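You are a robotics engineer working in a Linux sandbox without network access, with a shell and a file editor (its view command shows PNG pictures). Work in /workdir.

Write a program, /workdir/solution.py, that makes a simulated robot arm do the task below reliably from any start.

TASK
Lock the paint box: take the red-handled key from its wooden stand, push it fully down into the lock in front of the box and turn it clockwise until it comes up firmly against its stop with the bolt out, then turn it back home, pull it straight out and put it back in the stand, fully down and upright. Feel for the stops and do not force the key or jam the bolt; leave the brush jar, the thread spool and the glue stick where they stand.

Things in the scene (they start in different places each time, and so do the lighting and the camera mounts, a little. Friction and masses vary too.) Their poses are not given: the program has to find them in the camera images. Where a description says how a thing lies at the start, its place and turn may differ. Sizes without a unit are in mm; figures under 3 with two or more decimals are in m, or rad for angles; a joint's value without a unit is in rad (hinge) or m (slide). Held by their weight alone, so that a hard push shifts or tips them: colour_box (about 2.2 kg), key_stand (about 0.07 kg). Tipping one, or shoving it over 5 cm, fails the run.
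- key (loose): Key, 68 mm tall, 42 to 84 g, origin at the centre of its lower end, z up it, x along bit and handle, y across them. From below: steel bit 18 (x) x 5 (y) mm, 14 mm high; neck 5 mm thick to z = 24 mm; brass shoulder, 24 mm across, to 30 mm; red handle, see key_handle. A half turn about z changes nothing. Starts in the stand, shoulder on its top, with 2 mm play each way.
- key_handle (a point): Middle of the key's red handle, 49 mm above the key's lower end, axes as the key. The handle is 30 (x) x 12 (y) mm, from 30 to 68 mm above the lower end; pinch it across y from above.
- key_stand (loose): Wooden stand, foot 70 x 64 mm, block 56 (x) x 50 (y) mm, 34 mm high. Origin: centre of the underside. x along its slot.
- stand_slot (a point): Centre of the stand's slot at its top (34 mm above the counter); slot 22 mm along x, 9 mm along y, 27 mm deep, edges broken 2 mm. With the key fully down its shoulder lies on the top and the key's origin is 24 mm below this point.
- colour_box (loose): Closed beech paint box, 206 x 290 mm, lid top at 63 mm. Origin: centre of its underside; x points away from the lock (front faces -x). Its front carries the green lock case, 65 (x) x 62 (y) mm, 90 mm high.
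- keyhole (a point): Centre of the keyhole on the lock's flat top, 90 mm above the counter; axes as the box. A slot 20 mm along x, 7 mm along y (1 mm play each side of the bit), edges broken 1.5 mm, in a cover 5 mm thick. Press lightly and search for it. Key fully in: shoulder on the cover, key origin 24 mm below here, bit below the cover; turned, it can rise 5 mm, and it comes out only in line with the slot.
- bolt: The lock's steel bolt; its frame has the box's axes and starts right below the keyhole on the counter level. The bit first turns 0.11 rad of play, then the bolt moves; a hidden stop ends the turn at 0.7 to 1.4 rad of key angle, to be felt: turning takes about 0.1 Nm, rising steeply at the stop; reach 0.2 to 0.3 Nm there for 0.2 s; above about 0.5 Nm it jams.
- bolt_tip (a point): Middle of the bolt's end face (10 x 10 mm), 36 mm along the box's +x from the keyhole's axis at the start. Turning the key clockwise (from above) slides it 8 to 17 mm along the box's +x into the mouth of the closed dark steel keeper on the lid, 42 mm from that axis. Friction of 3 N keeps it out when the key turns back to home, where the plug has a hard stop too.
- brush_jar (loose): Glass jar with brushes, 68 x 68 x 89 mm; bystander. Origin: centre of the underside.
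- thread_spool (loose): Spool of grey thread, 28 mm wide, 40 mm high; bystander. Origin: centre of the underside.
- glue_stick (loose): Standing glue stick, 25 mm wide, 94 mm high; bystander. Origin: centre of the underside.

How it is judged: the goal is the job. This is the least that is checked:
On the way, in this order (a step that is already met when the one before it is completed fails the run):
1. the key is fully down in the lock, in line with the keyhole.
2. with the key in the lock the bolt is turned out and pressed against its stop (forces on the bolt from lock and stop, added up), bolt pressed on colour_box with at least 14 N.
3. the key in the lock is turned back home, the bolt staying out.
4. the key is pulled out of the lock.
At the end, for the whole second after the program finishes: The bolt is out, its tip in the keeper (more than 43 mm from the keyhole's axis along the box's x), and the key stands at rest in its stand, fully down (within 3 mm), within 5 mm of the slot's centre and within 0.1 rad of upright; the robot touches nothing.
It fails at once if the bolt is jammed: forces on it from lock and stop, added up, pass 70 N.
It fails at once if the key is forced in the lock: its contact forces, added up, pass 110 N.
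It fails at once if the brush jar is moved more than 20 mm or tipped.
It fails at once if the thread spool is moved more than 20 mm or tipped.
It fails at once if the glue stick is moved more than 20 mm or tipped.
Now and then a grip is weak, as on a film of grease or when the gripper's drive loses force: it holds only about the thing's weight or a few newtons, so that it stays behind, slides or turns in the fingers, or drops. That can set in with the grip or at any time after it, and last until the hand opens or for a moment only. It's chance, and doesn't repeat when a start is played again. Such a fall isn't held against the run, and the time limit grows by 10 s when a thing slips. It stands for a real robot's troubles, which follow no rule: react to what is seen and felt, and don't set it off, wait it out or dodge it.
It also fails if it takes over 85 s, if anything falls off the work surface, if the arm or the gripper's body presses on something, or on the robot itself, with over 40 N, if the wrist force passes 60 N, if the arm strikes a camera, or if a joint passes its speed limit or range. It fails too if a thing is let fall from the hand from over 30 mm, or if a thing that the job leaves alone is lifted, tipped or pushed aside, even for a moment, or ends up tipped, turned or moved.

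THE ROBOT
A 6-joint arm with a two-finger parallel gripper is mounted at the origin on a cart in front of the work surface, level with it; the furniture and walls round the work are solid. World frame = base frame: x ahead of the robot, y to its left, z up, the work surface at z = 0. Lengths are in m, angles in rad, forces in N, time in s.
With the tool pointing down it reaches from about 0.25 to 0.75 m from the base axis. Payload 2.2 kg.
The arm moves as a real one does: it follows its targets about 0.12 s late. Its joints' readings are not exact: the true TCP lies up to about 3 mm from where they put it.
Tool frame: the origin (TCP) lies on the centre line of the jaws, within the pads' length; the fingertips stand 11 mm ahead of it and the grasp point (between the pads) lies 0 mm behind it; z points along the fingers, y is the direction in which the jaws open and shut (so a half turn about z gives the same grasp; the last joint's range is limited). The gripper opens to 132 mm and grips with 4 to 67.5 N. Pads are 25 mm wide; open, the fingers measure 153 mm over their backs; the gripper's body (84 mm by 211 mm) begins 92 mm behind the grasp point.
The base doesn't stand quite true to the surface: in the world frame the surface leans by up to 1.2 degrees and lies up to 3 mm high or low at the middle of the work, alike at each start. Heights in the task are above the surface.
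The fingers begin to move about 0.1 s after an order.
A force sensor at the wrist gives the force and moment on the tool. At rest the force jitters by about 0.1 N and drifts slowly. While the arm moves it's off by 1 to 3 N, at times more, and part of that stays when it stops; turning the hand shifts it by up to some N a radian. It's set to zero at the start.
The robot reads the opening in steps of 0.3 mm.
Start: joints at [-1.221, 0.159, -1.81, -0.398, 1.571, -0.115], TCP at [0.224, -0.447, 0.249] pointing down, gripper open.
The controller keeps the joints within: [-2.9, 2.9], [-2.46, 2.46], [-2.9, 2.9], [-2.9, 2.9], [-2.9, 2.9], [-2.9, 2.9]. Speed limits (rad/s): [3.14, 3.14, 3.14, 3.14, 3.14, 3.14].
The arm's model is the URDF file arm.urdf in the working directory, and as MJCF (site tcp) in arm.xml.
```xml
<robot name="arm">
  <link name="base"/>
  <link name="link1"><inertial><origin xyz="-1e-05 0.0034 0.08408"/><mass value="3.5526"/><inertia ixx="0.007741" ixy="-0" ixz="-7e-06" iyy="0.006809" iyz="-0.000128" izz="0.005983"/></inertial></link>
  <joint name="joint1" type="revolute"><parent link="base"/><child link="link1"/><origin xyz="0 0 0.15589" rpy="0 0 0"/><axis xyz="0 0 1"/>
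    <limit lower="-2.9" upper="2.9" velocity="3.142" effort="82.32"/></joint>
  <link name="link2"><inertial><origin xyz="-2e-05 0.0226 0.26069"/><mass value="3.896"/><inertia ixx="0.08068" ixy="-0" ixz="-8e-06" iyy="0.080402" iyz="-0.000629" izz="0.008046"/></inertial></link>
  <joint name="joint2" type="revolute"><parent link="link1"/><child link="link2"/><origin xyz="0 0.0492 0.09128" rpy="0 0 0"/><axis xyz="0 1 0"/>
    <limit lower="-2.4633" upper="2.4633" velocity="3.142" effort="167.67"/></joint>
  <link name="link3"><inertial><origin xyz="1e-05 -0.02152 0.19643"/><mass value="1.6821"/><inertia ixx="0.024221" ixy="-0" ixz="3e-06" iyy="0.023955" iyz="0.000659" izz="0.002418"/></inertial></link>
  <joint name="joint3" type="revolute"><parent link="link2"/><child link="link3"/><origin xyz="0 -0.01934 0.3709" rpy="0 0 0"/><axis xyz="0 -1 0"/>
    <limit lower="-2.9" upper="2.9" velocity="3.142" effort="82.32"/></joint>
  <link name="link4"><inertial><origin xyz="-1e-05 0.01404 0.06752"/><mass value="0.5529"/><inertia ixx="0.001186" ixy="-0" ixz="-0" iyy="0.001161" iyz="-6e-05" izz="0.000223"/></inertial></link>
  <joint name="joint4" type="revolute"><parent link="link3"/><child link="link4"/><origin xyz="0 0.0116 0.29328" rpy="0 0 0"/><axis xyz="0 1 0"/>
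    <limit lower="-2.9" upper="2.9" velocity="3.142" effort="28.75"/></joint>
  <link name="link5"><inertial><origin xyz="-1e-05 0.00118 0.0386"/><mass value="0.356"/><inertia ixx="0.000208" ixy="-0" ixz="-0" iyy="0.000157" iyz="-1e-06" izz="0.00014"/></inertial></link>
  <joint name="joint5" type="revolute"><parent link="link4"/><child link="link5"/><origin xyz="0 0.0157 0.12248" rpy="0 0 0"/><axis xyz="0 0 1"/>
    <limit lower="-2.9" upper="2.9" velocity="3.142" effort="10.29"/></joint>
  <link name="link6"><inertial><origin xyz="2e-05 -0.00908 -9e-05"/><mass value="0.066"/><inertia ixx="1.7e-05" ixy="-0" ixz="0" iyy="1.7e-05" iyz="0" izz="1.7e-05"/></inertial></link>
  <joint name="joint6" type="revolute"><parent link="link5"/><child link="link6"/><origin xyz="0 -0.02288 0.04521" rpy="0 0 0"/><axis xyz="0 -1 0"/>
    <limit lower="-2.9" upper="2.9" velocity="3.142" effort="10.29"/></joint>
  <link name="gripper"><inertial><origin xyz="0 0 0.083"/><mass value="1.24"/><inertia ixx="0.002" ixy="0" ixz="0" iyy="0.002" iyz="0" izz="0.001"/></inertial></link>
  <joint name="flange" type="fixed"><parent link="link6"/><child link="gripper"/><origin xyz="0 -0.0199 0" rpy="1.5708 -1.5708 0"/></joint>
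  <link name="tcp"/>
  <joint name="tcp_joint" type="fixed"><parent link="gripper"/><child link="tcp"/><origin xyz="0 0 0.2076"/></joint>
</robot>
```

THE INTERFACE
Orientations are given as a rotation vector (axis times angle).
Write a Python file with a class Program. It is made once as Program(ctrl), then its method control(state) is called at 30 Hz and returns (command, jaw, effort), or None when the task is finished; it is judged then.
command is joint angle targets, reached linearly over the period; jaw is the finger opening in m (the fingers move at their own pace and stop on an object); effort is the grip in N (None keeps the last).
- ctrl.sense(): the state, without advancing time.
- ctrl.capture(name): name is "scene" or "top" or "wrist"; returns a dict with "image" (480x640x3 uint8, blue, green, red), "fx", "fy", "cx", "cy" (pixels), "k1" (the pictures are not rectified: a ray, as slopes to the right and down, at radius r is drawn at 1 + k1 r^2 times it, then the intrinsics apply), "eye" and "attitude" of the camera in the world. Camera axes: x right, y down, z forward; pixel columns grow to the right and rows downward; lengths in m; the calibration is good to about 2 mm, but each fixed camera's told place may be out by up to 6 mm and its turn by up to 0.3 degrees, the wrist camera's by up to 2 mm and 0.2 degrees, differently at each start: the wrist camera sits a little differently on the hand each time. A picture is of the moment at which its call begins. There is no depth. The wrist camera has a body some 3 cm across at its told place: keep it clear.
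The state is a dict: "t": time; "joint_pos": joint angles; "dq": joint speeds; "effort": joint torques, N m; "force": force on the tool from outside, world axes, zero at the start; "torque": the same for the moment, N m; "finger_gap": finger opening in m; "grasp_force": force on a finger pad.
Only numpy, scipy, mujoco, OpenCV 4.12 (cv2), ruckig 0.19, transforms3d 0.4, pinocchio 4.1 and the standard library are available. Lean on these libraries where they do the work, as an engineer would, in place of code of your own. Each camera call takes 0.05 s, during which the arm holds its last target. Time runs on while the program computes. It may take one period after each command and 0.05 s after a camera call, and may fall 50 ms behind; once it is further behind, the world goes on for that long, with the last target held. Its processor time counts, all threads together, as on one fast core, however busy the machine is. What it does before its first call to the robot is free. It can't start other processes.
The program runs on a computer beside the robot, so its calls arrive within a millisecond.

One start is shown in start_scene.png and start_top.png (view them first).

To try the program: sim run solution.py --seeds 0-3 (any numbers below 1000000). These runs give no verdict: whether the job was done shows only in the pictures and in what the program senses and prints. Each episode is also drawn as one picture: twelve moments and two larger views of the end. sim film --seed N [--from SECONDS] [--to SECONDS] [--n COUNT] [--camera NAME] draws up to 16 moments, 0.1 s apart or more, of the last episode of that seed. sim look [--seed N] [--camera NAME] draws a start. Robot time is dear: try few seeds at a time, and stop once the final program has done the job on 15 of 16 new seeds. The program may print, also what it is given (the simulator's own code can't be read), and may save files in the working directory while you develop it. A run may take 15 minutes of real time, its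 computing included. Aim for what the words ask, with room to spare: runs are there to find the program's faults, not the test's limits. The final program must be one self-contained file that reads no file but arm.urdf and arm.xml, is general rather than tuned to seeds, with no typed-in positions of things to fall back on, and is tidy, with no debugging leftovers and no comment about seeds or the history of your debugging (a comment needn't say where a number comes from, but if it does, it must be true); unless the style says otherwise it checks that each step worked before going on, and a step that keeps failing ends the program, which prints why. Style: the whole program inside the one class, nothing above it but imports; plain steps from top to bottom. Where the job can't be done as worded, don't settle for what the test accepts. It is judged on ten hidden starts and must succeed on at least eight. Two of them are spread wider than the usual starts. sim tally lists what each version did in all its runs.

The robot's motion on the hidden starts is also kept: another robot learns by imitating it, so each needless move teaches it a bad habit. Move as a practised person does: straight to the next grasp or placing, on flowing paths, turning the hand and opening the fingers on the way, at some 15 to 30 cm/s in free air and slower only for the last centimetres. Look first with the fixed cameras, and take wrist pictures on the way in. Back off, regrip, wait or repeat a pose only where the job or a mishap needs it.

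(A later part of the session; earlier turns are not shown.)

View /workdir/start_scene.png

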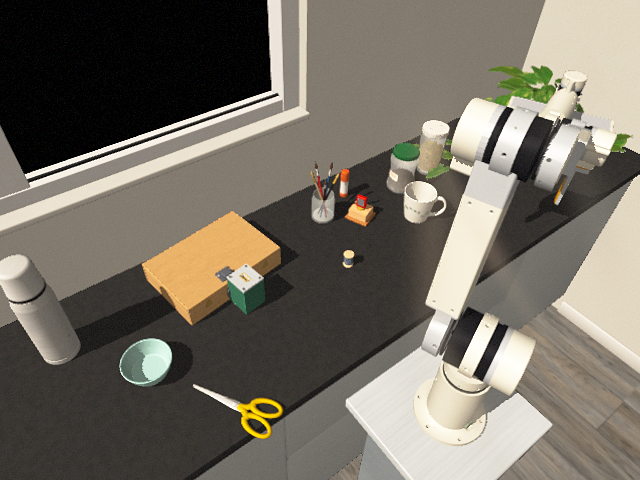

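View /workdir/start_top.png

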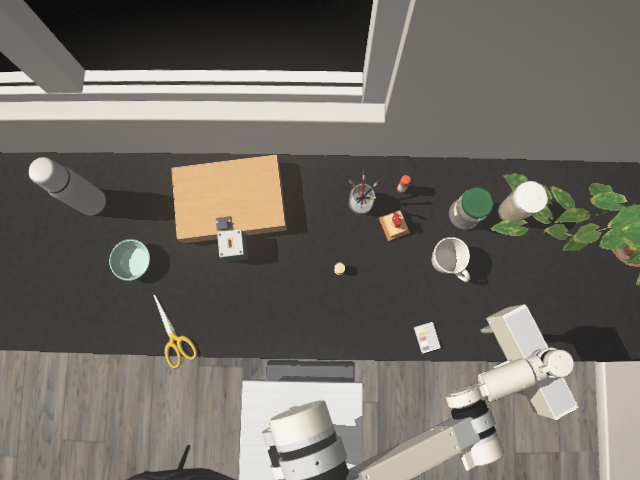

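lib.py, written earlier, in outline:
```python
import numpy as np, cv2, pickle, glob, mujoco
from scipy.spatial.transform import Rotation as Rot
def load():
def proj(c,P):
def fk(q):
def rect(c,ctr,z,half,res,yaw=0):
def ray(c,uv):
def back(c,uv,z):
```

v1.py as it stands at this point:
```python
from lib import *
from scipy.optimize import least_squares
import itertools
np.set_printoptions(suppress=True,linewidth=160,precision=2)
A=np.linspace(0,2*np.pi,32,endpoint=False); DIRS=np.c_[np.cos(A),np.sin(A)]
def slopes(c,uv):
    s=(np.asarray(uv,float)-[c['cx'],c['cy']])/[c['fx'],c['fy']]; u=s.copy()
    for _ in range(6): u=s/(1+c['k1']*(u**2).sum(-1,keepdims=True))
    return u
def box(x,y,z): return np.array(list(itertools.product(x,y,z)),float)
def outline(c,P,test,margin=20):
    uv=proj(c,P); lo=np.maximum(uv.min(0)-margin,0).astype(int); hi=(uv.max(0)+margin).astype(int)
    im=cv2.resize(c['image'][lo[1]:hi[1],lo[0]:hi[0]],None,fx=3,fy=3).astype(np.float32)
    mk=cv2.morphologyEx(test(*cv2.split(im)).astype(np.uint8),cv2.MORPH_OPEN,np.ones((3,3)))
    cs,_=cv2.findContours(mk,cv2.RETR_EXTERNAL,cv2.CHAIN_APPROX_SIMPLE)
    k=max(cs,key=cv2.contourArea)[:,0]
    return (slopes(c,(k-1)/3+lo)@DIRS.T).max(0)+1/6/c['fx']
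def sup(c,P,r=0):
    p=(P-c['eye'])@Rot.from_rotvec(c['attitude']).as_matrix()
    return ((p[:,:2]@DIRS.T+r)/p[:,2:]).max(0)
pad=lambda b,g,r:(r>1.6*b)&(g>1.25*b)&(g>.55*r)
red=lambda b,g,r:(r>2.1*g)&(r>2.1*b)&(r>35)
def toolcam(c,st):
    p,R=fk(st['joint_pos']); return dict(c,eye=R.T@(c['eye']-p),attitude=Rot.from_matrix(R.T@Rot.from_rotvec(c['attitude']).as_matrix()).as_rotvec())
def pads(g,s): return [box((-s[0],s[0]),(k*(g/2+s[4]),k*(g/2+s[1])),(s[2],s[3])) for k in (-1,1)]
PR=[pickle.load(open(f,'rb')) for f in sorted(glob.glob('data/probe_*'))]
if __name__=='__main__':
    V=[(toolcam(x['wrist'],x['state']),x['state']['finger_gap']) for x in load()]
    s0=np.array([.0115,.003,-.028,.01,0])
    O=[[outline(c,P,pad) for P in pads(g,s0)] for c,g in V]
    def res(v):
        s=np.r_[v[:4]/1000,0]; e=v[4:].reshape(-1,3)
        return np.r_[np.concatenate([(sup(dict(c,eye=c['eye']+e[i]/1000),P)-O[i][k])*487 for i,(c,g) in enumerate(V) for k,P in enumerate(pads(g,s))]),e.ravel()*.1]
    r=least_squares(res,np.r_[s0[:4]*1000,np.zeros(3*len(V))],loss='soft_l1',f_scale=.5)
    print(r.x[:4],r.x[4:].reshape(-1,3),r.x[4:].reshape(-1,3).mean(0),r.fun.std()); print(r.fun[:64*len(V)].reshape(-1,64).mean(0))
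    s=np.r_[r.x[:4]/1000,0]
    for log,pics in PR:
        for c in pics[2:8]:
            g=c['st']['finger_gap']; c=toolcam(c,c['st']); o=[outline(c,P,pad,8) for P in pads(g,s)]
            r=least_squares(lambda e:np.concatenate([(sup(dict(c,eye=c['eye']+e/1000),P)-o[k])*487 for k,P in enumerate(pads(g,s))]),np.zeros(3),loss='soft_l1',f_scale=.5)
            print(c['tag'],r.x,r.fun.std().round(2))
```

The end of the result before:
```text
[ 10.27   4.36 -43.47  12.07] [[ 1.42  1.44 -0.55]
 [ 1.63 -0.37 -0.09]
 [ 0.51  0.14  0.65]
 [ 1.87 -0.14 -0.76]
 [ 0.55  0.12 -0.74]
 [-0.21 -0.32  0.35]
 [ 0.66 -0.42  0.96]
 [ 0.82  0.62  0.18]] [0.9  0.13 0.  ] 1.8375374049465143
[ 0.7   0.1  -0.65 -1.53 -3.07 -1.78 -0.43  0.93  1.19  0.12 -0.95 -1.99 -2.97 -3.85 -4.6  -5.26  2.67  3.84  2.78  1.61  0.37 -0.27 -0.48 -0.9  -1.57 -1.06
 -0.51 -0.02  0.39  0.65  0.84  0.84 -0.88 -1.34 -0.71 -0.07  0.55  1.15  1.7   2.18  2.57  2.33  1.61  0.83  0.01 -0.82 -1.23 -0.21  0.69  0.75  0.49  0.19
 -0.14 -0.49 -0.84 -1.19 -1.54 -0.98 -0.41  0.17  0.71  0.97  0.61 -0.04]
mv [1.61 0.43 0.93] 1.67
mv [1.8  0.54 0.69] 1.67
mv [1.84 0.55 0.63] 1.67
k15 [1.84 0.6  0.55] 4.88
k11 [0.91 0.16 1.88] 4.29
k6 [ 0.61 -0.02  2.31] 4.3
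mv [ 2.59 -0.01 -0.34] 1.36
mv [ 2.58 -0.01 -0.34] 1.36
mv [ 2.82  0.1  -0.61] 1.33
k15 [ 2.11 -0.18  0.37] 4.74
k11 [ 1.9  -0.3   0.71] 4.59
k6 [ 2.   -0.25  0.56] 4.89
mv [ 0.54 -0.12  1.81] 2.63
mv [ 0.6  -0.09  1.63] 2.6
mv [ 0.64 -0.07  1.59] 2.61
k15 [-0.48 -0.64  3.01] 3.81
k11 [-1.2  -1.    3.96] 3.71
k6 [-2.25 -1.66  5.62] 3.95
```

```bash
cd /workdir; sed -i 's/s0=np.array(\[.0115,.003,-.028,.01,0\])/s0=np.array([.0115,.003,-.045,.01,0])/' v1.py; python v1.py
```

```text
[ 11.35   3.   -48.57  10.71] [[ 1.52  1.49  0.12]
 [ 1.86 -0.41  0.43]
 [ 0.66  0.1   0.64]
 [ 2.12 -0.24 -0.37]
 [ 0.39  0.12 -1.64]
 [-0.81 -0.36 -0.89]
 [ 0.83 -0.47  1.39]
 [ 0.95  0.6   0.27]] [ 0.94  0.1  -0.  ] 0.4163411256586324
[-0.19 -0.06 -0.08 -0.24 -0.62 -0.47 -0.44 -0.49 -0.81 -0.37 -0.23 -0.2  -0.19 -0.25 -0.4  -0.72 -0.13  0.2   0.3   0.18 -0.08 -0.13  0.07  0.03 -0.3  -0.09
  0.11  0.23  0.26  0.14 -0.02 -0.34  0.1  -0.09  0.21  0.4   0.54  0.55  0.5   0.38  0.2   0.85  0.87  0.7   0.49  0.07 -0.35 -0.06  0.13  0.14  0.18  0.18
  0.15  0.09  0.   -0.11 -0.27 -0.17 -0.08 -0.01  0.03 -0.42  0.05  0.16]
mv [ 1.1   0.25 -0.25] 0.34
mv [ 1.15  0.28 -0.23] 0.35
mv [ 1.21  0.31 -0.34] 0.32
k15 [ 1.06  0.28 -0.18] 4.4
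k11 [0.9  0.19 0.03] 3.88
k6 [0.82 0.14 0.11] 4.09
mv [ 2.29 -0.29 -0.64] 0.46
mv [ 2.24 -0.33 -0.52] 0.5
mv [ 2.35 -0.29 -0.55] 0.41
k15 [ 2.02 -0.44 -0.12] 4.62
k11 [ 1.95 -0.48 -0.03] 4.61
k6 [ 1.96 -0.48 -0.04] 4.95
mv [-0.49 -0.26 -1.43] 0.33
mv [-0.49 -0.26 -1.43] 0.32
mv [-0.44 -0.24 -1.52] 0.33
k15 [-0.84 -0.38 -0.99] 2.33
k11 [-0.83 -0.39 -1.  ] 2.38
k6 [-0.93 -0.47 -0.82] 2.95
```

```bash
cd /workdir; cat > v2.py <<'E'
from v1 import *
S=[.01135,.003,-.0486,.0107,0]
def calib(c,st):
    g=st['finger_gap']; c=toolcam(c,st); o=[outline(c,P,pad,15) for P in pads(g,S)]
    return least_squares(lambda e:np.concatenate([(sup(dict(c,eye=c['eye']+e/1000),P)-o[k])*487 for k,P in enumerate(pads(g,S))]),np.zeros(3),loss='soft_l1',f_scale=.5).x/1000
D=load()
def place(P,x): return Rot.from_euler('z',x[3]).apply(P)+x[:3]
def handle(r,hx=.015,hy=.006): return box((-hx+r,hx-r),(-hy+r,hy-r),(.030+r,.068-r))
wood=lambda b,g,r:((r>1.25*b)&(r>60))|(r>235)
def stand(h): return np.r_[box((-.035,.035),(-.032,.032),(-.034,-.034+h)),box((-.028,.028),(-.025,.025),(0,))]
for (log,pics),j in zip(PR,(2,1,5)):
    e=calib(D[j]['wrist'],D[j]['state']); print('e',e*1000)
    for c in pics[2:]:
        c['p'],c['R']=fk(c['st']['joint_pos']); c['eye']=c['eye']+c['R']@e
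    g=pics[8]; x0=np.r_[g['p'][:2],.01,np.arctan2(g['R'][1,0],g['R'][0,0])]; print('grip',x0*1000)
    V=pics[3:8]
    O=[outline(c,place(handle(0),x0),red) for c in V]
    r=least_squares(lambda v:np.concatenate([(sup(c,place(handle(v[4],v[5],v[6]),v),v[4])-o)*487 for c,o in zip(V,O)]),np.r_[x0,.002,.015,.006],x_scale=[1,1,1,50,1,1,1],loss='soft_l1',f_scale=.5)
    print('all',r.x*1000,r.fun.std())
    for c,o in zip(V,O):
        r=least_squares(lambda v:(sup(c,place(handle(.0025),v),.0025)-o)*487,x0,x_scale=[1,1,1,50],loss='soft_l1',f_scale=.5)
        print(c['tag'],r.x*1000,r.fun.std().round(2))
    x0[2]=.034
    for c in pics[3:6]+[pics[9]]:
        o=outline(c,place(stand(.006),x0),wood,8)
        r=least_squares(lambda v:(sup(c,place(stand(.006),v))-o)*487,x0,x_scale=[1,1,1,50],loss='cauchy',f_scale=.5)
        print('stand',c['tag'],r.x*1000,np.median(abs(r.fun)).round(2))
    print(r.fun)
E
python v2.py
```

```text
e [0.66 0.1  0.61]
grip [ 506.2  -262.66   10.   -338.66]
all [ 504.93 -262.33   12.86 -336.71    2.83   14.7     5.82] 0.38321160821700584
mv [ 506.   -257.75    2.21 -323.84] 0.28
mv [ 503.29 -259.62    1.86 -337.22] 0.24
k15 [ 502.77 -260.82    4.96 -342.24] 0.16
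k11 [ 503.16 -261.22    6.96 -337.31] 0.2
k6 [ 503.55 -261.45    8.81 -343.27] 0.25
stand mv [ 505.22 -259.53   34.43 -339.44] 0.29
stand mv [ 504.33 -261.05   34.87 -343.08] 0.23
stand k15 [ 504.26 -261.6    36.34 -340.03] 0.23
stand lift [ 501.71 -260.6    35.33 -334.15] 0.22
[-1.19 -0.4   0.03  0.36  0.38  0.29 -0.05 -0.28 -0.15 -0.17 -0.18 -0.2   0.52  0.63  0.25 -0.28 -0.22 -0.    0.13  0.12  0.11 -0.03 -0.13 -0.67 -0.95 -0.21
  0.13  0.25  0.36  0.18 -0.07 -0.67]
e [ 1.87 -0.41  0.4 ]
grip [ 486.07 -265.68   10.    227.95]
all [ 485.95 -265.18   13.3   192.66    2.94   14.66    5.82] 0.6131552049817421
mv [ 485.81 -261.37    2.3   197.56] 0.33
mv [ 483.14 -263.89    1.36  185.87] 0.53
k15 [ 482.64 -265.07    3.25  192.53] 0.16
k11 [ 483.33 -265.3     5.73  192.02] 0.19
k6 [ 484.05 -265.4     8.53  186.78] 0.25
stand mv [ 485.9  -264.66   35.69  233.59] 0.32
stand mv [ 485.29 -265.88   34.97  230.29] 0.26
stand k15 [ 485.08 -266.35   35.42  233.85] 0.3
stand lift [ 482.69 -263.64   34.83  230.09] 0.17
[-0.87 -0.32  0.06  0.24  0.17  0.08 -0.01 -0.21 -3.27 -2.28 -1.2  -0.09  0.75  0.46  0.15 -0.18 -0.03 -0.02 -0.02 -0.02 -0.03  0.09  0.   -0.32 -0.58 -0.15
  0.13  0.31  0.42  0.32 -0.08 -0.58]
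e [-0.81 -0.36 -0.92]
grip [ 527.64 -281.08   10.   -443.79]
all [ 524.94 -279.62   12.77 -482.18    2.79   14.64    5.8 ] 0.4388541348555567
mv [ 526.05 -276.14    4.64 -486.8 ] 0.22
mv [ 523.77 -277.06    2.26 -484.78] 0.57
k15 [ 522.61 -277.88    3.1  -485.2 ] 0.22
k11 [ 523.05 -278.19    6.04 -485.97] 0.16
k6 [ 523.36 -278.25    7.9  -485.35] 0.32
stand mv [ 526.18 -279.33   33.8  -458.08] 0.26
stand mv [ 524.9  -280.81   35.82 -451.48] 0.24
stand k15 [ 524.77 -281.15   34.99 -456.16] 0.32
stand lift [ 521.08 -279.28   34.69 -448.24] 0.28
[-0.47 -0.45 -0.33 -0.19 -0.06 -0.2  -0.34  0.77  2.29  1.46  0.83  0.17  0.38  0.14 -0.1  -0.35 -0.78 -0.49 -0.19  0.02 -0.06  0.13  0.05 -0.14 -0.33  0.03
  0.24  0.43  0.6   0.55  0.2  -0.22]
```

```bash
cd /workdir; cat > idn.py <<'E'
from v1 import *
from scipy.signal import lfilter
dt=1/600
L=[]
for log,pics in PR:
    t=np.array([l['t'] for l in log]); Q=np.array([l['joint_pos'] for l in log]); C=np.array([l['qc'] for l in log]); E=np.array([l['effort'] for l in log]); V=np.array([l['dq'] for l in log])
    G=[]
    for q in Q:
        d.qpos[:]=q; d.qvel[:]=0; mujoco.mj_forward(m,d); G.append(d.qfrc_bias.copy())
    # command issued at the end of the gap: ramps over the last period before the next state
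    tt=np.arange(t[0],t[-1],dt); kt=[];kc=[]
    for i in range(1,len(t)-1):
        kt+= [t[i]+1e-6,t[i]+1/30-1e-6]; kc+=[C[i-1],C[i]]
    kc=np.array(kc)
    L.append((t,Q,E-np.array(G),V,tt,np.stack([np.interp(tt,kt,kc[:,k]) for k in range(6)],1)))
from scipy.interpolate import CubicSpline
import sys
out=[]
for k in (0,1,2,3,5):
    def model(v,l):
        t,Q,E,V,tt,C=l; kp,kd,ki,lim,dl,tau,kv=v
        c=np.interp(tt-dl,tt,C[:,k]); a=dt/(tau+dt); c=lfilter([a],[1,a-1],c-c[0])+c[0]
        e=c-CubicSpline(t,Q[:,k])(tt); I=np.zeros(len(tt)); s=0
        for i,x in enumerate((e*ki*dt).tolist()):
            s=min(max(s+x,-lim),lim); I[i]=s
        return np.interp(t,tt,kp*e+I+kv*np.gradient(c,dt))-kd*V[:,k]
    sel=lambda l:(l[0]>2.5)&((l[0]<7.5)|(l[0]>10.3))
    kp0=[2000,2500,1000,300,0,100][k]
    r=least_squares(lambda v:np.concatenate([(model(v,l)-l[2][:,k])[sel(l)] for l in L[:2]]),[kp0,kp0/20,kp0*4,kp0/250,.09,.03,kp0/20],x_scale=[kp0,kp0/20,kp0*4,kp0/250,.1,.03,kp0/20],loss='soft_l1',f_scale=kp0/5000)
    np.set_printoptions(precision=3)
    print(k,r.x,r.fun.std()); out.append(('j%d'%k,np.c_[L[0][2][:,k],np.clip(model(r.x,L[0]),-kp0/100,kp0/100)]))
    for l in L:
        mv=(abs(l[3][:,k])>.004)&(abs(l[3][:,k])<.1); print('  fric',np.median(l[2][mv&(l[3][:,k]>0),k]).round(2),np.median(l[2][mv&(l[3][:,k]<0),k]).round(2))
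plot(L[0][0],out,'pics/b.png')
E
python idn.py
```

View /workdir/pics/b.png

```text
0 [ 930.014   82.417 4330.465    5.46     0.051    0.048   79.2  ] 0.4164538114170173
  fric 5.48 nan
  fric 5.3 -5.15
  fric 5.29 -5.24
1 [ 555.77    66.134 3267.236   10.506   -0.1      0.001  -40.063] 1.064676002324095
  fric 10.69 -11.32
  fric 10.68 -10.74
  fric 10.59 -10.88
2 [ 201.639   29.182 6098.017    5.124    0.007   -0.001    5.546] 0.5942459301151353
  fric 5.28 -4.94
  fric 5.23 -4.95
  fric 5.39 -4.89
3 [ 410.129    4.743 3642.472   -1.401    0.036    0.058   -0.109] 0.8051185987257945
  fric 1.49 -1.67
  fric 1.5 -1.64
  fric 1.48 -1.68
5 [  23.07     2.114 1379.516    0.696   -0.053   -0.001   -1.393] 0.036584943210199554
  fric 0.7 -0.72
  fric 0.73 -0.69
  fric 0.7 -0.71
numpy/_core/fromnumeric.py:3860: RuntimeWarning: Mean of empty slice.
  return _methods._mean(a, axis=axis, dtype=dtype,
numpy/_core/_methods.py:144: RuntimeWarning: invalid value encountered in scalar divide
  ret = ret.dtype.type(ret / rcount)
scipy/optimize/_lsq/least_squares.py:235: RuntimeWarning: overflow encountered in square
  z = (f / f_scale) ** 2
/workdir/idn.py:24: RuntimeWarning: overflow encountered in multiply
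  for i,x in enumerate((e*ki*dt).tolist()):
/workdir/idn.py:26: RuntimeWarning: overflow encountered in multiply
  return np.interp(t,tt,kp*e+I+kv*np.gradient(c,dt))-kd*V[:,k]
numpy/lib/_function_base_impl.py:1305: RuntimeWarning: invalid value encountered in subtract
  out[tuple(slice1)] = (f[tuple(slice4)] - f[tuple(slice2)]) / (2. * ax_dx)
numpy/lib/_function_base_impl.py:1305: RuntimeWarning: overflow encountered in divide
  out[tuple(slice1)] = (f[tuple(slice4)] - f[tuple(slice2)]) / (2. * ax_dx)
numpy/lib/_function_base_impl.py:1334: RuntimeWarning: invalid value encountered in scalar subtract
  out[tuple(slice1)] = (f[tuple(slice2)] - f[tuple(slice3)]) / dx_n
/workdir/idn.py:26: RuntimeWarning: invalid value encountered in add
  return np.interp(t,tt,kp*e+I+kv*np.gradient(c,dt))-kd*V[:,k]
/workdir/idn.py:26: RuntimeWarning: overflow encountered in add
  return np.interp(t,tt,kp*e+I+kv*np.gradient(c,dt))-kd*V[:,k]
```

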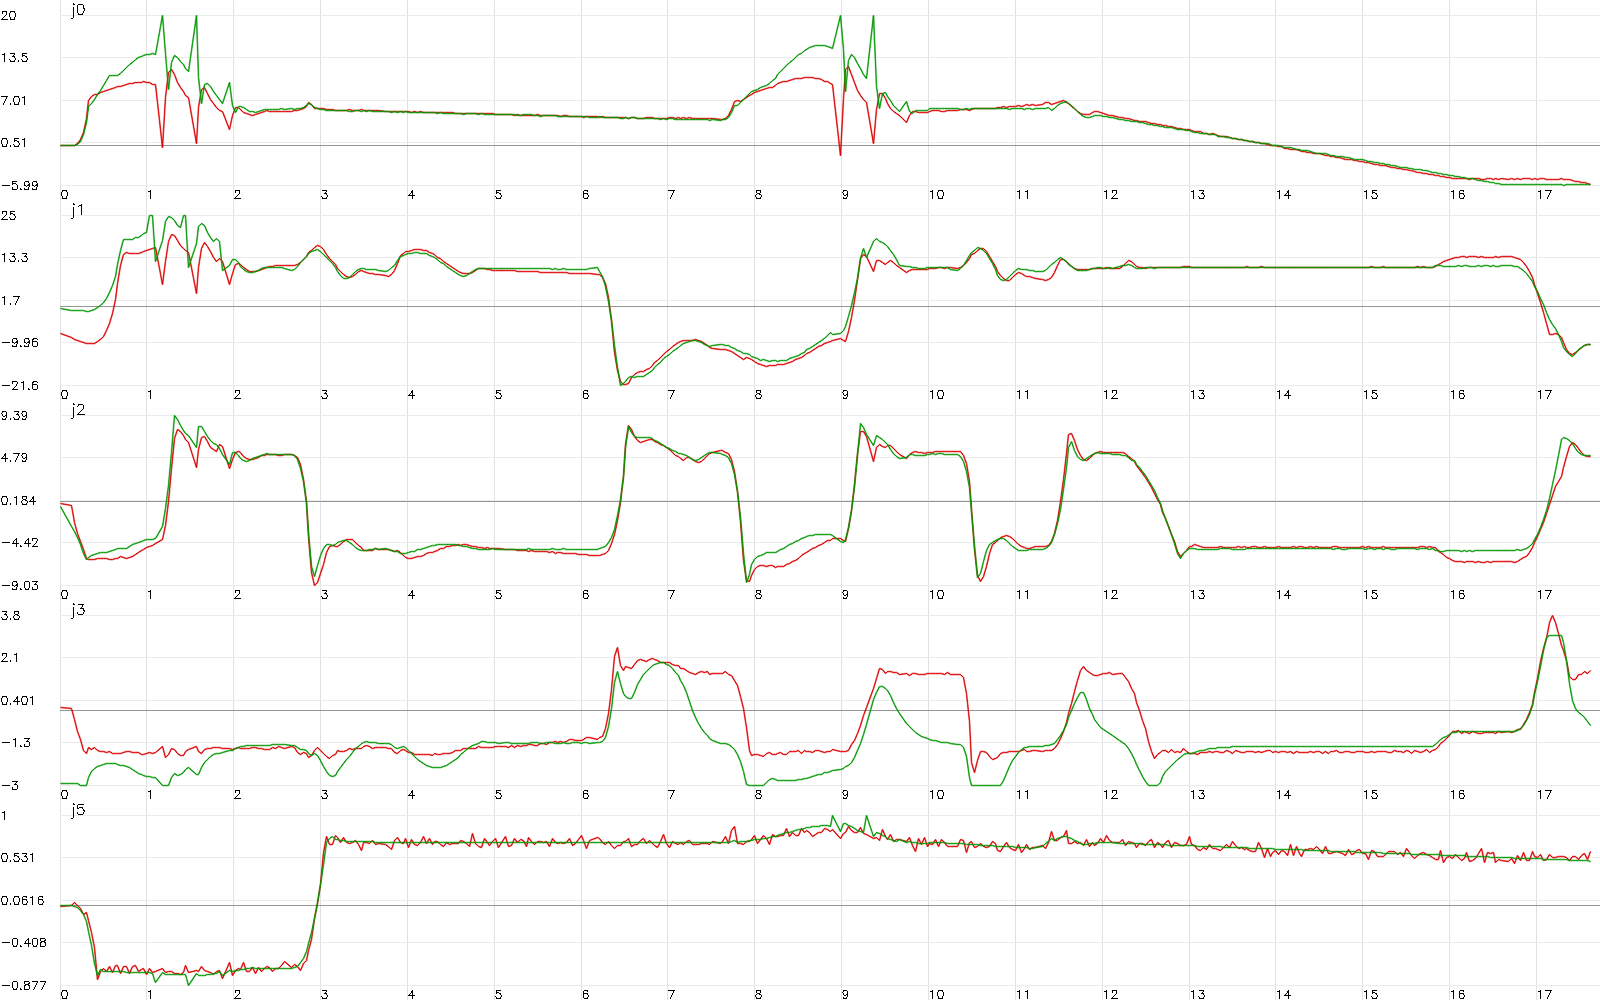

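```bash
cd /workdir; cat > solution.py <<'E'
import itertools
from collections import deque

import cv2
import mujoco
import numpy as np
from ruckig import InputParameter, OutputParameter, Ruckig, Synchronization
from scipy.optimize import least_squares
from scipy.spatial.transform import Rotation


class Program:
    """Locks the paint box and puts the key back in its stand.

    A pose is (x, y, z, yaw, pitch). The hand's pose is that of the TCP, with
    pitch 0 pointing down. The pose of a seat ("stand" or "lock") is that of a key
    fully down in it. self.held is the key in the hand: (x, z, pitch) from the TCP.
    Steps are generators: each yield is one control period.
    """

    DT = 1 / 30
    TRIES = 4

    # Sizes of things, m.
    SEAT_DEPTH = 0.024
    STAND_TOP = 0.034
    LOCK_TOP = 0.090
    BOX_TOP = 0.063
    BOX_TO_KEYHOLE = 0.138
    BRUSH_TOP = 0.20
    SCREWS = np.array([(x, y, 0.0245) for x in (0.026, -0.026) for y in (0.0245, -0.0245)])
    SCREW_RADIUS = 0.0032
    HANDLE_ROUNDING = 0.0028
    GRIP_HEIGHT = 0.048

    # The hand.
    OPEN = 0.040
    GRIP = 35.0
    LEVER = 0.25

    # Forces, N, and moments, N m.
    TOUCH = 3.0
    STOP_FELT = 0.17
    STOP_HELD = 0.25

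    # Directions in a picture along which outlines are measured.
    ANGLES = np.linspace(0, 2 * np.pi, 32, endpoint=False)
    SIDES = np.column_stack([np.cos(ANGLES), np.sin(ANGLES)])

    def __init__(self, ctrl):
        self.ctrl = ctrl
        self.model = mujoco.MjModel.from_xml_path("arm.xml")
        self.data = mujoco.MjData(self.model)
        self.handle = self.corners((-0.0119, 0.0119), (-0.003, 0.003), (0.0330, 0.0650))
        self.stand_shape = np.vstack([
            self.corners((-0.035, 0.035), (-0.032, 0.032), (-0.010, -0.004)),
            self.corners((-0.028, 0.028), (-0.025, 0.025), (self.SEAT_DEPTH,))])
        self.seats = {}
        self.loads = deque(maxlen=6)
        self.steps = self.job()

    def control(self, state):
        self.state = state
        self.hand = self.pose_of(*self.tcp(state["joint_pos"]))
        self.loads.append(np.r_[state["force"], state["torque"]])
        try:
            next(self.steps)
        except StopIteration:
            return None
        except RuntimeError as reason:
            print(f"Stopped at {state['t']:.1f} s: {reason}")
            return None
        return self.next_joints(), self.jaw, self.effort

    # ------------------------------------------------------------------ the job

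    def job(self):
        self.start_motion()
        self.calibrate_wrist_camera()
        self.survey()
        yield from self.reach_for_key()
        yield from self.move_key("stand", "lock")
        yield from self.turn_to_stop()
        yield from self.turn_home()
        yield from self.move_key("lock", "stand")
        yield from self.let_go()
        print("The box is locked and the key is back in its stand.")

    def reach_for_key(self):
        """Swing over the key, looking at it on the way in, and grip it."""
        key, views = self.key, []
        self.jaw = self.OPEN
        hover = key[2] + 0.125
        self.move_across(key)
        self.move_height(hover, 0.08)
        for distance in (0.07, 0.015):
            while self.way_left() > distance:
                yield
            view = self.picture()
            key = self.find_handle(view, key, views)
            self.move_across(key)
            yield
        self.seats["stand"] = self.find_stand(view, np.r_[key[:2], key[2], key[3], 0], [])
        yield from self.grip_key(key, views)

    def grip_key(self, key, views):
        """Come down on the upright key and close on its handle."""
        self.move_across(key)
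        self.move_height(key[2] + self.GRIP_HEIGHT, 0.15)
        while self.hand[2] > key[2] + 0.105:
            yield
        key = self.find_handle(self.picture(), key, views)
        self.move_across(key)
        self.move_height(key[2] + self.GRIP_HEIGHT, 0.10)
        yield from self.arrive(0.002)
        self.jaw, self.effort = 0.0, self.GRIP
        yield
        key = self.find_handle(self.picture(), key, views)
        for _ in range(20):
            yield
            if self.state["grasp_force"] > 0.8 * self.GRIP:
                break
        yield
        offset = self.rotation(self.hand).T @ (key[:3] - self.hand[:3])
        self.held = np.array([offset[0], offset[2], -self.hand[4]])
        self.note_grip(self.picture())
        print("grip", self.state["t"], (key * 1000).round(1), (offset * 1000).round(1), self.seats["stand"].round(4))

    def move_key(self, source, goal):
        yield from self.pull_out(source, goal)
        yield from self.carry(goal)
        yield from self.push_in(goal)

    def pull_out(self, source, goal):
        seat = self.seats[source]
        self.move_height(self.carry_height(), 0.08)
        while self.key_in_hand()[2] < seat[2] + self.SEAT_DEPTH + 0.002:
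            yield
        self.check_grip(self.picture())

    def carry(self, goal):
        find = self.find_lock if goal == "lock" else self.find_stand
        views = []
        self.move_height(self.carry_height(), 0.2)
        self.move_across(self.hand_for(self.seats[goal]))
        for distance in (0.06, 0.004):
            while self.way_left() > distance:
                yield
            view = self.picture()
            self.seats[goal] = find(view, self.seats[goal], views)
            self.check_grip(view)
            print(goal, self.state["t"], (self.seats[goal] * 1000).round(1))
            self.move_across(self.hand_for(self.seats[goal]))
            yield

    def push_in(self, goal):
        seated = self.hand_for(self.seats[goal])
        tare = None
        while True:
            to_go = self.planned()[2] - seated[2]
            speed = np.interp(to_go, [0.003, 0.007, 0.016, 0.020, 0.027, 0.06], [0.008, 0.04, 0.04, 0.015, 0.015, 0.15])
            self.move_height(seated[2] - 0.005, speed)
            if self.hand[2] - seated[2] > self.SEAT_DEPTH + 0.002:
                tare = self.load()
            elif self.loads[-1][2] - tare[2] > self.TOUCH or to_go < -0.0045:
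                break
            yield
        self.tare = tare
        print("seated", self.state["t"], ((self.hand - seated) * 1000).round(2), (self.loads[-1] - tare).round(2))
        self.halt_height(self.hand[2] + 0.0003)
        yield
        self.check_grip(self.picture())

    def turn_to_stop(self):
        key = self.key_in_hand()
        self.home = key.copy()
        tare = self.load()[5]
        angle = 0.0
        while self.loads[-1][5] - tare < self.STOP_FELT and angle < 1.6:
            angle += self.DT * (0.6 if angle < 0.55 else 0.12)
            self.move_across(self.hand_for(key - [0, 0, 0, angle, 0]))
            yield
        print("felt", self.state["t"], angle)
        angle = self.home[3] - self.hand[3] + 0.005
        for _ in range(60):
            moment = self.loads[-1][5] - tare
            angle += self.DT * np.clip(0.5 * (self.STOP_HELD - moment), -0.05, 0.05)
            self.move_across(self.hand_for(key - [0, 0, 0, angle, 0]))
            yield
        self.angle, self.moment_tare = angle, tare

    def turn_home(self):
        angle = self.angle
        while angle > 0.1 or (self.loads[-1][5] - self.moment_tare > -0.1 and angle > -0.3):
            angle -= self.DT * (0.8 if angle > 0.05 else 0.12)
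            self.move_across(self.hand_for(self.home - [0, 0, 0, angle, 0]))
            yield
        print("home", self.state["t"], angle)
        self.move_across(self.hand_for(self.home))
        yield from self.arrive(0.002)

    def let_go(self):
        self.jaw = self.OPEN
        while self.state["finger_gap"] < 0.025:
            yield
        self.move_height(self.hand[2] + 0.07, 0.2)
        yield from self.arrive(0.003)
        key = self.find_handle(self.picture(), self.seats["stand"], [])
        print("end", ((key - self.seats["stand"]) * 1000).round(1))

    def carry_height(self):
        return self.seats["lock"][2] + self.SEAT_DEPTH + 0.035 + self.GRIP_HEIGHT

    # ------------------------------------------------------------------- motion

    def start_motion(self):
        """Two online trajectories, one across the counter and one in height, blend into arcs."""
        self.joints = self.state["joint_pos"].copy()
        self.jaw, self.effort = self.state["finger_gap"], self.GRIP
        self.heading = np.zeros(6)
        self.wound_up = np.zeros(6)
        self.across, self.height = InputParameter(4), InputParameter(1)
        self.across.current_position = self.across.target_position = self.hand[[0, 1, 3, 4]]
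        self.across.synchronization = Synchronization.Phase
        self.across.max_velocity = [0.25, 0.25, 1.2, 0.8]
        self.across.max_acceleration = [0.6, 0.6, 5.0, 2.5]
        self.across.max_jerk = [4.0, 4.0, 60.0, 15.0]
        self.height.current_position = self.height.target_position = [self.hand[2]]
        self.height.max_velocity, self.height.max_acceleration, self.height.max_jerk = [0.2], [0.7], [8.0]
        self.planners = [(Ruckig(4, self.DT), self.across, OutputParameter(4)),
                         (Ruckig(1, self.DT), self.height, OutputParameter(1))]

    def move_across(self, pose):
        self.across.target_position = np.asarray(pose)[[0, 1, 3, 4]]

    def move_height(self, z, speed):
        self.height.target_position, self.height.max_velocity = [z], [speed]

    def halt_height(self, z):
        self.height.current_position = self.height.target_position = [z]
        self.height.current_velocity = self.height.current_acceleration = [0.0]

    def planned(self):
        return np.insert(self.across.current_position, 2, self.height.current_position)

    def target(self):
        return np.insert(self.across.target_position, 2, self.height.target_position)

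    def way_left(self):
        return np.linalg.norm((self.target() - self.planned())[:2])

    def arrive(self, tolerance):
        for _ in range(180):
            error = self.target() - self.hand
            if np.linalg.norm(error[:3]) < tolerance and np.abs(error[3:]).max() < 10 * tolerance:
                return
            yield
        raise RuntimeError("the arm does not reach its target")

    def next_joints(self):
        for planner, now, after in self.planners:
            planner.update(now, after)
            after.pass_to_input(now)
        before, self.joints = self.joints, self.solve(self.planned(), self.joints)
        # A joint that reverses sticks until its servo has wound up against friction:
        # a short lead in the new direction keeps the hand on its line.
        self.heading = np.clip(self.heading + (self.joints - before) / 0.0003, -1, 1)
        lead = self.heading - self.wound_up
        self.wound_up += lead * self.DT / 0.2
        return self.joints + 0.005 * lead

    def tcp(self, joints):
        self.data.qpos[:] = joints
        mujoco.mj_kinematics(self.model, self.data)
        return self.data.site_xpos[0].copy(), self.data.site_xmat[0].reshape(3, 3).copy()

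    def solve(self, pose, joints):
        wanted = self.rotation(pose) * [1, -1, -1]
        jacobian = np.zeros((6, 6))
        for _ in range(3):
            position, axes = self.tcp(joints)
            mujoco.mj_comPos(self.model, self.data)
            mujoco.mj_jacSite(self.model, self.data, jacobian[:3], jacobian[3:], 0)
            error = np.r_[pose[:3] - position, Rotation.from_matrix(wanted @ axes.T).as_rotvec()]
            joints = joints + np.linalg.solve(jacobian, error)
        return joints

    def load(self):
        return np.mean(self.loads, axis=0)

    # ----------------------------------------------------------------- geometry

    @staticmethod
    def corners(xs, ys, zs):
        return np.array(list(itertools.product(xs, ys, zs)), dtype=float)

    @staticmethod
    def rotation(pose):
        (cy, cp), (sy, sp) = np.cos(pose[3:]), np.sin(pose[3:])
        return np.array([[cy * cp, -sy, cy * sp], [sy * cp, cy, sy * sp], [-sp, 0, cp]])

    @staticmethod
    def pose_of(position, axes):
        yaw = np.arctan2(axes[0, 1], -axes[1, 1])
        return np.r_[position, yaw, np.arctan2(-axes[2, 0], -axes[2, 2])]

    def placed(self, points, pose):
        return points @ self.rotation(pose).T + pose[:3]

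    def key_in_hand(self):
        x, z, pitch = self.held
        return np.r_[self.placed(np.array([x, 0, z]), self.hand), self.hand[3], self.hand[4] + pitch]

    def hand_for(self, key):
        """The hand's pose that gives the held key this pose."""
        x, z, pitch = self.held
        hand = key - [0, 0, 0, 0, pitch]
        return np.r_[self.placed(np.array([-x, 0, -z]), hand), hand[3:]]

    # ------------------------------------------------------------------ cameras

    def picture(self, camera="wrist"):
        view = self.ctrl.capture(camera)
        view["axes"] = Rotation.from_rotvec(view["attitude"]).as_matrix()
        if camera == "wrist":
            view["eye"] = view["eye"] + view["axes"] @ self.eye_error
        return view

    def from_hand(self, view):
        """A wrist picture with its camera placed in the hand's frame."""
        return dict(view, eye=self.mount_eye, axes=self.mount_axes)

    @staticmethod
    def project(view, points):
        local = (points - view["eye"]) @ view["axes"]
        slopes = local[..., :2] / local[..., 2:]
        slopes = slopes * (1 + view["k1"] * (slopes ** 2).sum(-1, keepdims=True))
        return slopes * [view["fx"], view["fy"]] + [view["cx"], view["cy"]]

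    @staticmethod
    def slopes(view, pixels):
        matrix = np.array([[view["fx"], 0, view["cx"]], [0, view["fy"], view["cy"]], [0, 0, 1]])
        pixels = np.asarray(pixels, dtype=float).reshape(-1, 1, 2)
        return cv2.undistortPoints(pixels, matrix, np.array([view["k1"], 0, 0, 0]))[:, 0]

    def on_level(self, view, pixels, z):
        rays = np.insert(self.slopes(view, pixels), 2, 1, axis=1) @ view["axes"].T
        return view["eye"] + rays * (z - view["eye"][2]) / rays[:, 2:]

    @staticmethod
    def is_red(b, g, r):
        return (r > 2.1 * g) & (r > 2.1 * b) & (r > 35)

    @staticmethod
    def is_pad(b, g, r):
        return (r > 1.6 * b) & (g > 1.25 * b) & (g > 0.55 * r)

    @staticmethod
    def is_wood(b, g, r):
        return ((r > 1.25 * b) & (r > 60)) | (r > 235)

    def outline(self, view, points, colour, margin):
        """How far the largest patch of a colour near these points reaches along each of SIDES."""
        pixels = self.project(view, points)
        low = np.clip(pixels.min(0) - margin, 0, [640, 480]).astype(int)
        high = np.clip(pixels.max(0) + margin, 0, [640, 480]).astype(int)
        if (high - low).min() < 5:
            return None
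        crop = cv2.resize(view["image"][low[1]:high[1], low[0]:high[0]], None, fx=3, fy=3)
        mask = colour(*cv2.split(crop.astype(np.float32))).astype(np.uint8)
        mask = cv2.morphologyEx(mask, cv2.MORPH_OPEN, np.ones((3, 3)))
        patches, _ = cv2.findContours(mask, cv2.RETR_EXTERNAL, cv2.CHAIN_APPROX_SIMPLE)
        if not patches:
            return None
        edge = (max(patches, key=cv2.contourArea)[:, 0] - 1) / 3 + low
        return (self.slopes(view, edge) @ self.SIDES.T).max(0) * view["fx"] + 1 / 6

    def silhouette(self, view, points, rounding=0.0):
        """The same measure, in pixels, for the hull of these points."""
        local = (points - view["eye"]) @ view["axes"]
        return ((local[:, :2] @ self.SIDES.T + rounding) / local[:, 2:]).max(0) * view["fx"]

    @staticmethod
    def fit(misfit, guess, scale):
        """Robust least squares; returns the values and the typical misfit in pixels."""
        guess = np.asarray(guess, dtype=float)
        result = least_squares(lambda step: misfit(guess + step * scale), np.zeros(len(guess)),
                               loss="soft_l1", f_scale=0.4, ftol=1e-4, max_nfev=25)
        return guess + result.x * scale, np.median(np.abs(result.fun))

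    def fit_upright(self, misfit, guess):
        """Fit position and yaw of an upright thing, its height kept loosely to the guess."""
        found, error = self.fit(lambda v: np.r_[misfit(np.r_[v, 0]), (v[2] - guess[2]) * 100],
                                guess[:4], [0.001, 0.001, 0.001, 0.03])
        return np.r_[found, 0], error

    # --------------------------------------------------------------- perception

    def calibrate_wrist_camera(self):
        """Find where the wrist camera really sits from the finger pads in its picture."""
        self.eye_error = np.zeros(3)
        view = self.picture()
        position, axes = self.tcp(self.state["joint_pos"])
        axes = axes * [1, -1, -1]
        self.mount_eye, self.mount_axes = axes.T @ (view["eye"] - position), axes.T @ view["axes"]
        view, half = self.from_hand(view), self.state["finger_gap"] / 2
        pads = [self.corners((-0.01135, 0.01135), (side * half, side * (half + 0.003)), (-0.0107, 0.0486))
                for side in (-1, 1)]
        seen = [self.outline(view, pad, self.is_pad, 15) for pad in pads]
        eye, error = self.fit(lambda eye: np.concatenate(
            [self.silhouette(dict(view, eye=eye), pad) - reach for pad, reach in zip(pads, seen)]),
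            self.mount_eye, 0.001)
        print("eye", (eye - self.mount_eye) * 1000, error)
        self.eye_error = self.mount_axes.T @ (eye - self.mount_eye)
        self.mount_eye = eye

    def patches(self, view, mask, z):
        """Each patch of a mask as a rectangle on a level: centre, length, width, yaw of its length."""
        found = []
        for edge in cv2.findContours(mask.astype(np.uint8), cv2.RETR_EXTERNAL, cv2.CHAIN_APPROX_SIMPLE)[0]:
            points = self.on_level(view, edge, z)[:, :2].astype(np.float32)
            centre, (length, width), degrees = cv2.minAreaRect(points)
            yaw = np.radians(degrees) + (np.pi / 2 if width > length else 0)
            found.append((np.array(centre), max(length, width), min(length, width), yaw))
        return found

    def survey(self):
        """Find the lock and the key roughly in the top camera's picture."""
        view = self.picture("top")
        b, g, r = cv2.split(view["image"].astype(np.float32))
        wood = (r > 1.3 * b) & (r > 110) & (g > 0.6 * r)
        lids = cv2.morphologyEx(wood.astype(np.uint8), cv2.MORPH_OPEN, np.ones((7, 7)))
        centre, length, width, yaw = min(self.patches(view, lids, self.BOX_TOP),
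                                         key=lambda p: abs(p[1] - 0.290) + abs(p[2] - 0.206))
        yaw = yaw % np.pi - np.pi / 2
        keyhole = centre - self.BOX_TO_KEYHOLE * np.array([np.cos(yaw), np.sin(yaw)])
        self.seats["lock"] = np.r_[keyhole, self.LOCK_TOP - self.SEAT_DEPTH, yaw, 0]
        z = self.STAND_TOP - self.SEAT_DEPTH
        centre, length, width, yaw = min(self.patches(view, self.is_red(b, g, r), z + 0.06),
                                         key=lambda p: abs(p[1] - 0.030) + 2 * abs(p[2] - 0.013))
        self.key = np.r_[centre, z, (yaw + np.pi / 2) % np.pi - np.pi / 2, 0]
        print("survey", self.key.round(4), self.seats["lock"].round(4), length, width)

    def find_handle(self, view, guess, views):
        """The upright key's pose from its red handle, in this picture and the earlier views."""
        views.append((view, self.outline(view, self.placed(self.handle, guess), self.is_red, 35)))
        key, error = self.fit_upright(lambda pose: np.concatenate(
            [self.silhouette(v, self.placed(self.handle, pose), self.HANDLE_ROUNDING) - seen for v, seen in views]), guess)
        print(" handle", (key * 1000).round(1), round(error, 2))
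        return key

    def find_stand(self, view, guess, views):
        views.append((view, self.outline(view, self.placed(self.stand_shape, guess), self.is_wood, 12)))
        seat, error = self.fit_upright(lambda pose: np.concatenate(
            [self.silhouette(v, self.placed(self.stand_shape, pose)) - seen for v, seen in views]), guess)
        print(" stand", (seat * 1000).round(1), round(error, 2))
        return seat

    def find_lock(self, view, guess, views):
        """The lock's seat from the screws in its cover, dark discs in a picture flattened onto it."""
        step, half = 0.0004, 130
        grid = np.arange(-half, half + 1) * step
        level = np.stack(np.broadcast_arrays(grid[None], grid[:, None], self.SCREWS[0, 2]), axis=-1)
        pixels = self.project(view, self.placed(level, guess)).astype(np.float32)
        grey = cv2.cvtColor(view["image"], cv2.COLOR_BGR2GRAY).astype(np.float32)
        flat = np.log(cv2.remap(grey, pixels, None, cv2.INTER_LINEAR) + 10)
        gx, gy = cv2.Sobel(flat, -1, 1, 0), cv2.Sobel(flat, -1, 0, 1)
        strength = np.hypot(gx, gy) + 0.4
        y, x = np.mgrid[-12:13, -12:13]
        radius = np.hypot(x, y) + 1e-9
        ring = np.exp(-0.5 * (radius - self.SCREW_RADIUS / step) ** 2)
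        ring /= ring.sum() * radius
        score = cv2.filter2D(gx / strength, -1, ring * x) + cv2.filter2D(gy / strength, -1, ring * y)
        spots = np.round(self.SCREWS[:, :2] / step).astype(int) + half
        near, reach = cv2.dilate(score, np.ones((5, 5))), 50
        total = sum(near[v - reach:v + reach + 1, u - reach:u + reach + 1] for u, v in spots)
        shift = np.array(cv2.minMaxLoc(total)[3]) - reach
        for screw, (u, v) in zip(self.SCREWS, spots + shift):
            _, peak, _, (du, dv) = cv2.minMaxLoc(score[v - 5:v + 6, u - 5:u + 6])
            u, v = u + du - 5, v + dv - 5
            if peak > 0.4:
                weight = np.maximum(score[v - 2:v + 3, u - 2:u + 3] - 0.7 * peak, 0)
                pixel = np.tensordot(weight, pixels[v - 2:v + 3, u - 2:u + 3], 2) / weight.sum()
                views.append((view, screw, pixel))
            print("  screw", round(peak, 2), end="")
        seat, error = self.fit_upright(lambda pose: np.concatenate(
            [self.project(v, self.placed(screw, pose)) - pixel for v, screw, pixel in views]), guess)
        print(" lock", (seat * 1000).round(1), round(error, 2))
        return seat

    def held_misfit(self, view, held, seen):
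        pose = np.array([held[0], 0, held[1], 0, held[2]])
        misfit = self.silhouette(view, self.placed(self.handle, pose), self.HANDLE_ROUNDING) - seen
        return misfit[self.SIDES[:, 0] < 0.1]

    def held_outline(self, view):
        return self.outline(view, self.corners((-0.03, 0.03), (-0.008, 0.008), (-0.05, 0.03)), self.is_red, 3)

    def note_grip(self, view):
        view = self.from_hand(view)
        self.held_bias = self.held_misfit(view, self.held, self.held_outline(view))
        print("bias", self.held_bias.round(1))

    def check_grip(self, view):
        view = self.from_hand(view)
        seen = self.held_outline(view)
        held, error = self.fit(lambda v: self.held_misfit(view, v, seen) - self.held_bias, self.held, [0.001, 0.001, 0.02])
        print(" held", round(self.state["t"], 2), ((held - self.held) * 1000).round(1), round(error, 2))
E
cat > wrap.txt <<'E'


import pickle as _pk, time as _tm
_Base = Program
class _Ctl:
    def __init__(s, c, pics): s.c, s.pics = c, pics
    def sense(s): return s.c.sense()
    def capture(s, n):
        st = s.c.sense(); v = s.c.capture(n); s.pics.append(dict(v, st=st, name=n)); return v
class Program(_Base):
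    def __init__(s, ctrl):
        np.set_printoptions(suppress=True, linewidth=170)
        s._log, s._pics = [], []
        _Base.__init__(s, _Ctl(ctrl, s._pics))
    def _save(s):
        n = 'data/run_%d.pkl' % (_tm.time_ns() // 1000 % 10**10); print('LOG', n)
        _pk.dump((s._log, s._pics), open(n, 'wb'))
    def control(s, st):
        try: r = _Base.control(s, st)
        except Exception:
            s._save(); raise
        if r is None or st['t'] > 70:
            s._save(); return None
        s._log.append(dict(st, cmd=s.planned(), hand=s.hand, qc=r[0], jaw=r[1]))
        return r
E
cat > go.sh <<'E'
#!/bin/bash
cd /workdir; cat solution.py wrap.txt $2 > dev.py; sim run dev.py --seeds $1
E
chmod +x go.sh
cat > show.py <<'E'
from lib import *
import sys
log,pics=pickle.load(open(sys.argv[1],'rb'))
a,b=(float(sys.argv[2]),float(sys.argv[3])) if len(sys.argv)>2 else (0,99)
log=[l for l in log if a<=l['t']<=b]
g=lambda k:np.array([l[k] for l in log]); t=g('t'); H=g('hand'); C=g('cmd')
Cd=np.stack([np.interp(t-.135,t,C[:,k]) for k in range(5)],1)
plot(t,[('err mm',np.clip((H-Cd)[:,:3]*1000,-4,4)),('speed',np.linalg.norm(np.gradient(H[:,:3],t,axis=0),axis=1)),('z',H[:,2]),('yaw',np.c_[H[:,3],C[:,3],H[:,4]]),('F',g('force')),('T',g('torque')[:,:2]),('Tz',g('torque')[:,2]),('gap',np.clip(g('finger_gap'),0,.02)),('gf',g('grasp_force'))],'pics/b.png',H=170)
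E
./go.sh 0-1
```

```text
seed 0: ran (27.77 s)
  peaks (forces smoothed over 0.04 s; joint_speed as a share of its limit): {'wrist_N': 4.62, 'joint_speed': 0.26}
  printed:
    eye [ 1.86930724  0.40796779 -0.40066809] 0.2913470431743619
    survey [ 0.4901 -0.2665  0.01    0.0738  0.    ] [ 0.4708  0.1283  0.066  -0.187   0.    ] 0.029257798567414284 0.013874189928174019
     handle [ 485.8 -264.1   12.2  202.5    0. ] 0.21
     handle [ 485.8 -264.8   13.5  198.2    0. ] 0.25
     stand [ 485.4 -265.6   10.9  227.7    0. ] 0.27
     handle [ 485.9 -265.    13.5  194.9    0. ] 0.31
     handle [ 486.1 -265.2   13.5  194.4    0. ] 0.37
    bias [ 0.1  0.1  0.2  0.1 -0.1  0.   0.3  0.2 -0.2 -0.3 -0.2 -0.4 -0.5 -0.3 -0.3 -0.5 -0.4]
    grip 2.8 [ 486.1 -265.2   13.5  194.4    0. ] [ -0.2   0.  -48.2] [ 0.4854 -0.2656  0.0109  0.2277  0.    ]
     held 3.38 [-0.   0.1  1.6] 0.01
      screw 0.7  screw 0.79  screw 0.72  screw 0.72 lock [ 468.2  128.    64.7 -190.9    0. ] 0.09
     held 5.07 [ 0.2 -0.3 -4.9] 0.09
    lock 5.0667 [ 468.2  128.    64.7 -190.9    0. ]
      screw 0.78  screw 0.79  screw 0.39  screw 0.17 lock [ 468.5  127.6   65.5 -191.2    0. ] 0.16
     held 5.45 [-0.1 -0.2  1.6] 0.06
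    lock 5.45 [ 468.5  127.6   65.5 -191.2    0. ]
    seated 7.9667 [ 0.22  0.1   0.06  0.08 -0.8 ] [-0.43  0.46  3.43  0.01  0.19 -0.01]
     held 8.0 [-0.1 -0.2  1.6] 0.05
    felt 14.3167 1.2000000000000006
    home 19.4833 -0.16625909226218766
     held 20.55 [-0.2 -0.2  2.6] 0.09
     stand [ 484.9 -266.1   10.8  221.6    0. ] 0.21
     held 22.23 [ 0.2 -0.3 -6. ] 0.07
    stand 22.2333 [ 484.9 -266.1   10.8  221.6    0. ]
     stand [ 485.  -265.3   13.   221.9    0. ] 0.43
     held 22.62 [ 0.5 -0.  -9.2] 0.04
    stand 22.6167 [ 485.  -265.3   13.   221.9    0. ]
    seated 25.4 [ 0.18  0.1   0.49  0.44 -0.16] [-1.26  1.22  3.74  0.2   0.22  0.  ]
     held 25.43 [-0.   0.1  1.6] 0.02
     handle [ 484.3 -265.1   12.3  221.7    0. ] 0.1
    end [-0.8  0.3 -0.7 -0.2  0. ]
    The box is locked and the key is back in its stand.
    LOG data/run_9476339585.pkl
seed 1: stopped at 25.57 s: the program stopped with an error, or used up its computing time (25.57 s)
  peaks (forces smoothed over 0.04 s; joint_speed as a share of its limit): {'wrist_N': 4.41, 'joint_speed': 0.26}
  printed:
    Traceback (most recent call last):
      File "/workdir/dev.py", line 527, in control
        try: r = _Base.control(s, st)
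                 ~~~~~~~~~~~~~^^^^^^^
      File "/workdir/dev.py", line 67, in control
        next(self.steps)
        ~~~~^^^^^^^^^^^^
      File "/workdir/dev.py", line 85, in job
        yield from self.move_key("lock", "stand")
      File "/workdir/dev.py", line 132, in move_key
        yield from self.push_in(goal)
      File "/workdir/dev.py", line 165, in push_in
        elif self.loads[-1][2] - tare[2] > self.TOUCH or to_go < -0.0045:
                                 ~~~~^^^
    TypeError: 'NoneType' object is not subscriptable
    eye [ 1.52309065 -1.48004377 -0.10675277] 0.3032369503458696
    survey [ 0.5819 -0.222   0.01   -0.1469  0.    ] [0.4867 0.1011 0.066  0.1799 0.    ] 0.03078301064670086 0.010153417475521564
     handle [ 585.2 -229.2   12.5  -75.7    0. ] 0.18
     handle [ 585.2 -229.5   12.8  -82.6    0. ] 0.28
     stand [ 591.7 -242.7   58.4 -200.6    0. ] 2.59
     handle [ 585.2 -229.7   13.2  -82.9    0. ] 0.26
     handle [ 585.2 -229.8   13.1  -84.8    0. ] 0.29
    bias [-0.1 -0.  -0.1 -0.2 -0.3 -0.2 -0.1 -0.1 -0.8 -0.9 -0.6 -0.6 -0.9 -0.9 -0.6 -0.8 -1. ]
    grip 3.2 [ 585.2 -229.8   13.1  -84.8    0. ] [ -0.   -0.3 -48. ] [ 0.5917 -0.2427  0.0584 -0.2006  0.    ]
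     held 4.38 [-0.2  0.   6.5] 0.01
      screw 0.72  screw 0.7  screw 0.75  screw 0.75 lock [492.5  94.   65.1 180.2   0. ] 0.13
     held 5.83 [  0.6  -0.2 -10.3] 0.06
    lock 5.8333 [492.5  94.   65.1 180.2   0. ]
      screw 0.7  screw 0.66  screw 0.74  screw 0.05 lock [492.7  93.8  65.4 179.7   0. ] 0.19
     held 6.12 [-0.2 -0.2  3.7] 0.06
    lock 6.1167 [492.7  93.8  65.4 179.7   0. ]
    seated 8.6333 [ 0.31 -0.09  0.01 -0.15 -1.07] [-1.4   0.08  3.8  -0.02  0.22 -0.  ]
     held 8.67 [-0.2 -0.2  3.2] 0.05
    felt 16.9167 1.4320000000000008
    home 22.25 -0.1623255164469904
     held 23.28 [-0.4 -0.1  8.4] 0.08
     stand [ 600.5 -227.9  116.2  -92.2    0. ] 1.04
     held 24.73 [  0.7  -0.4 -14.1] 0.06
    stand 24.7333 [ 600.5 -227.9  116.2  -92.2    0. ]
     stand [ 599.5 -229.6  112.   -56.6    0. ] 5.14
     held 25.48 [-0.2 -0.3  3.1] 0.04
    stand 25.4833 [ 599.5 -229.6  112.   -56.6    0. ]
    LOG data/run_9476231002.pkl
seed 0 drawn, picture: /workdir/pics/film_13_0.png
seed 1 drawn, picture: /workdir/pics/film_13_1.png
2 run
```

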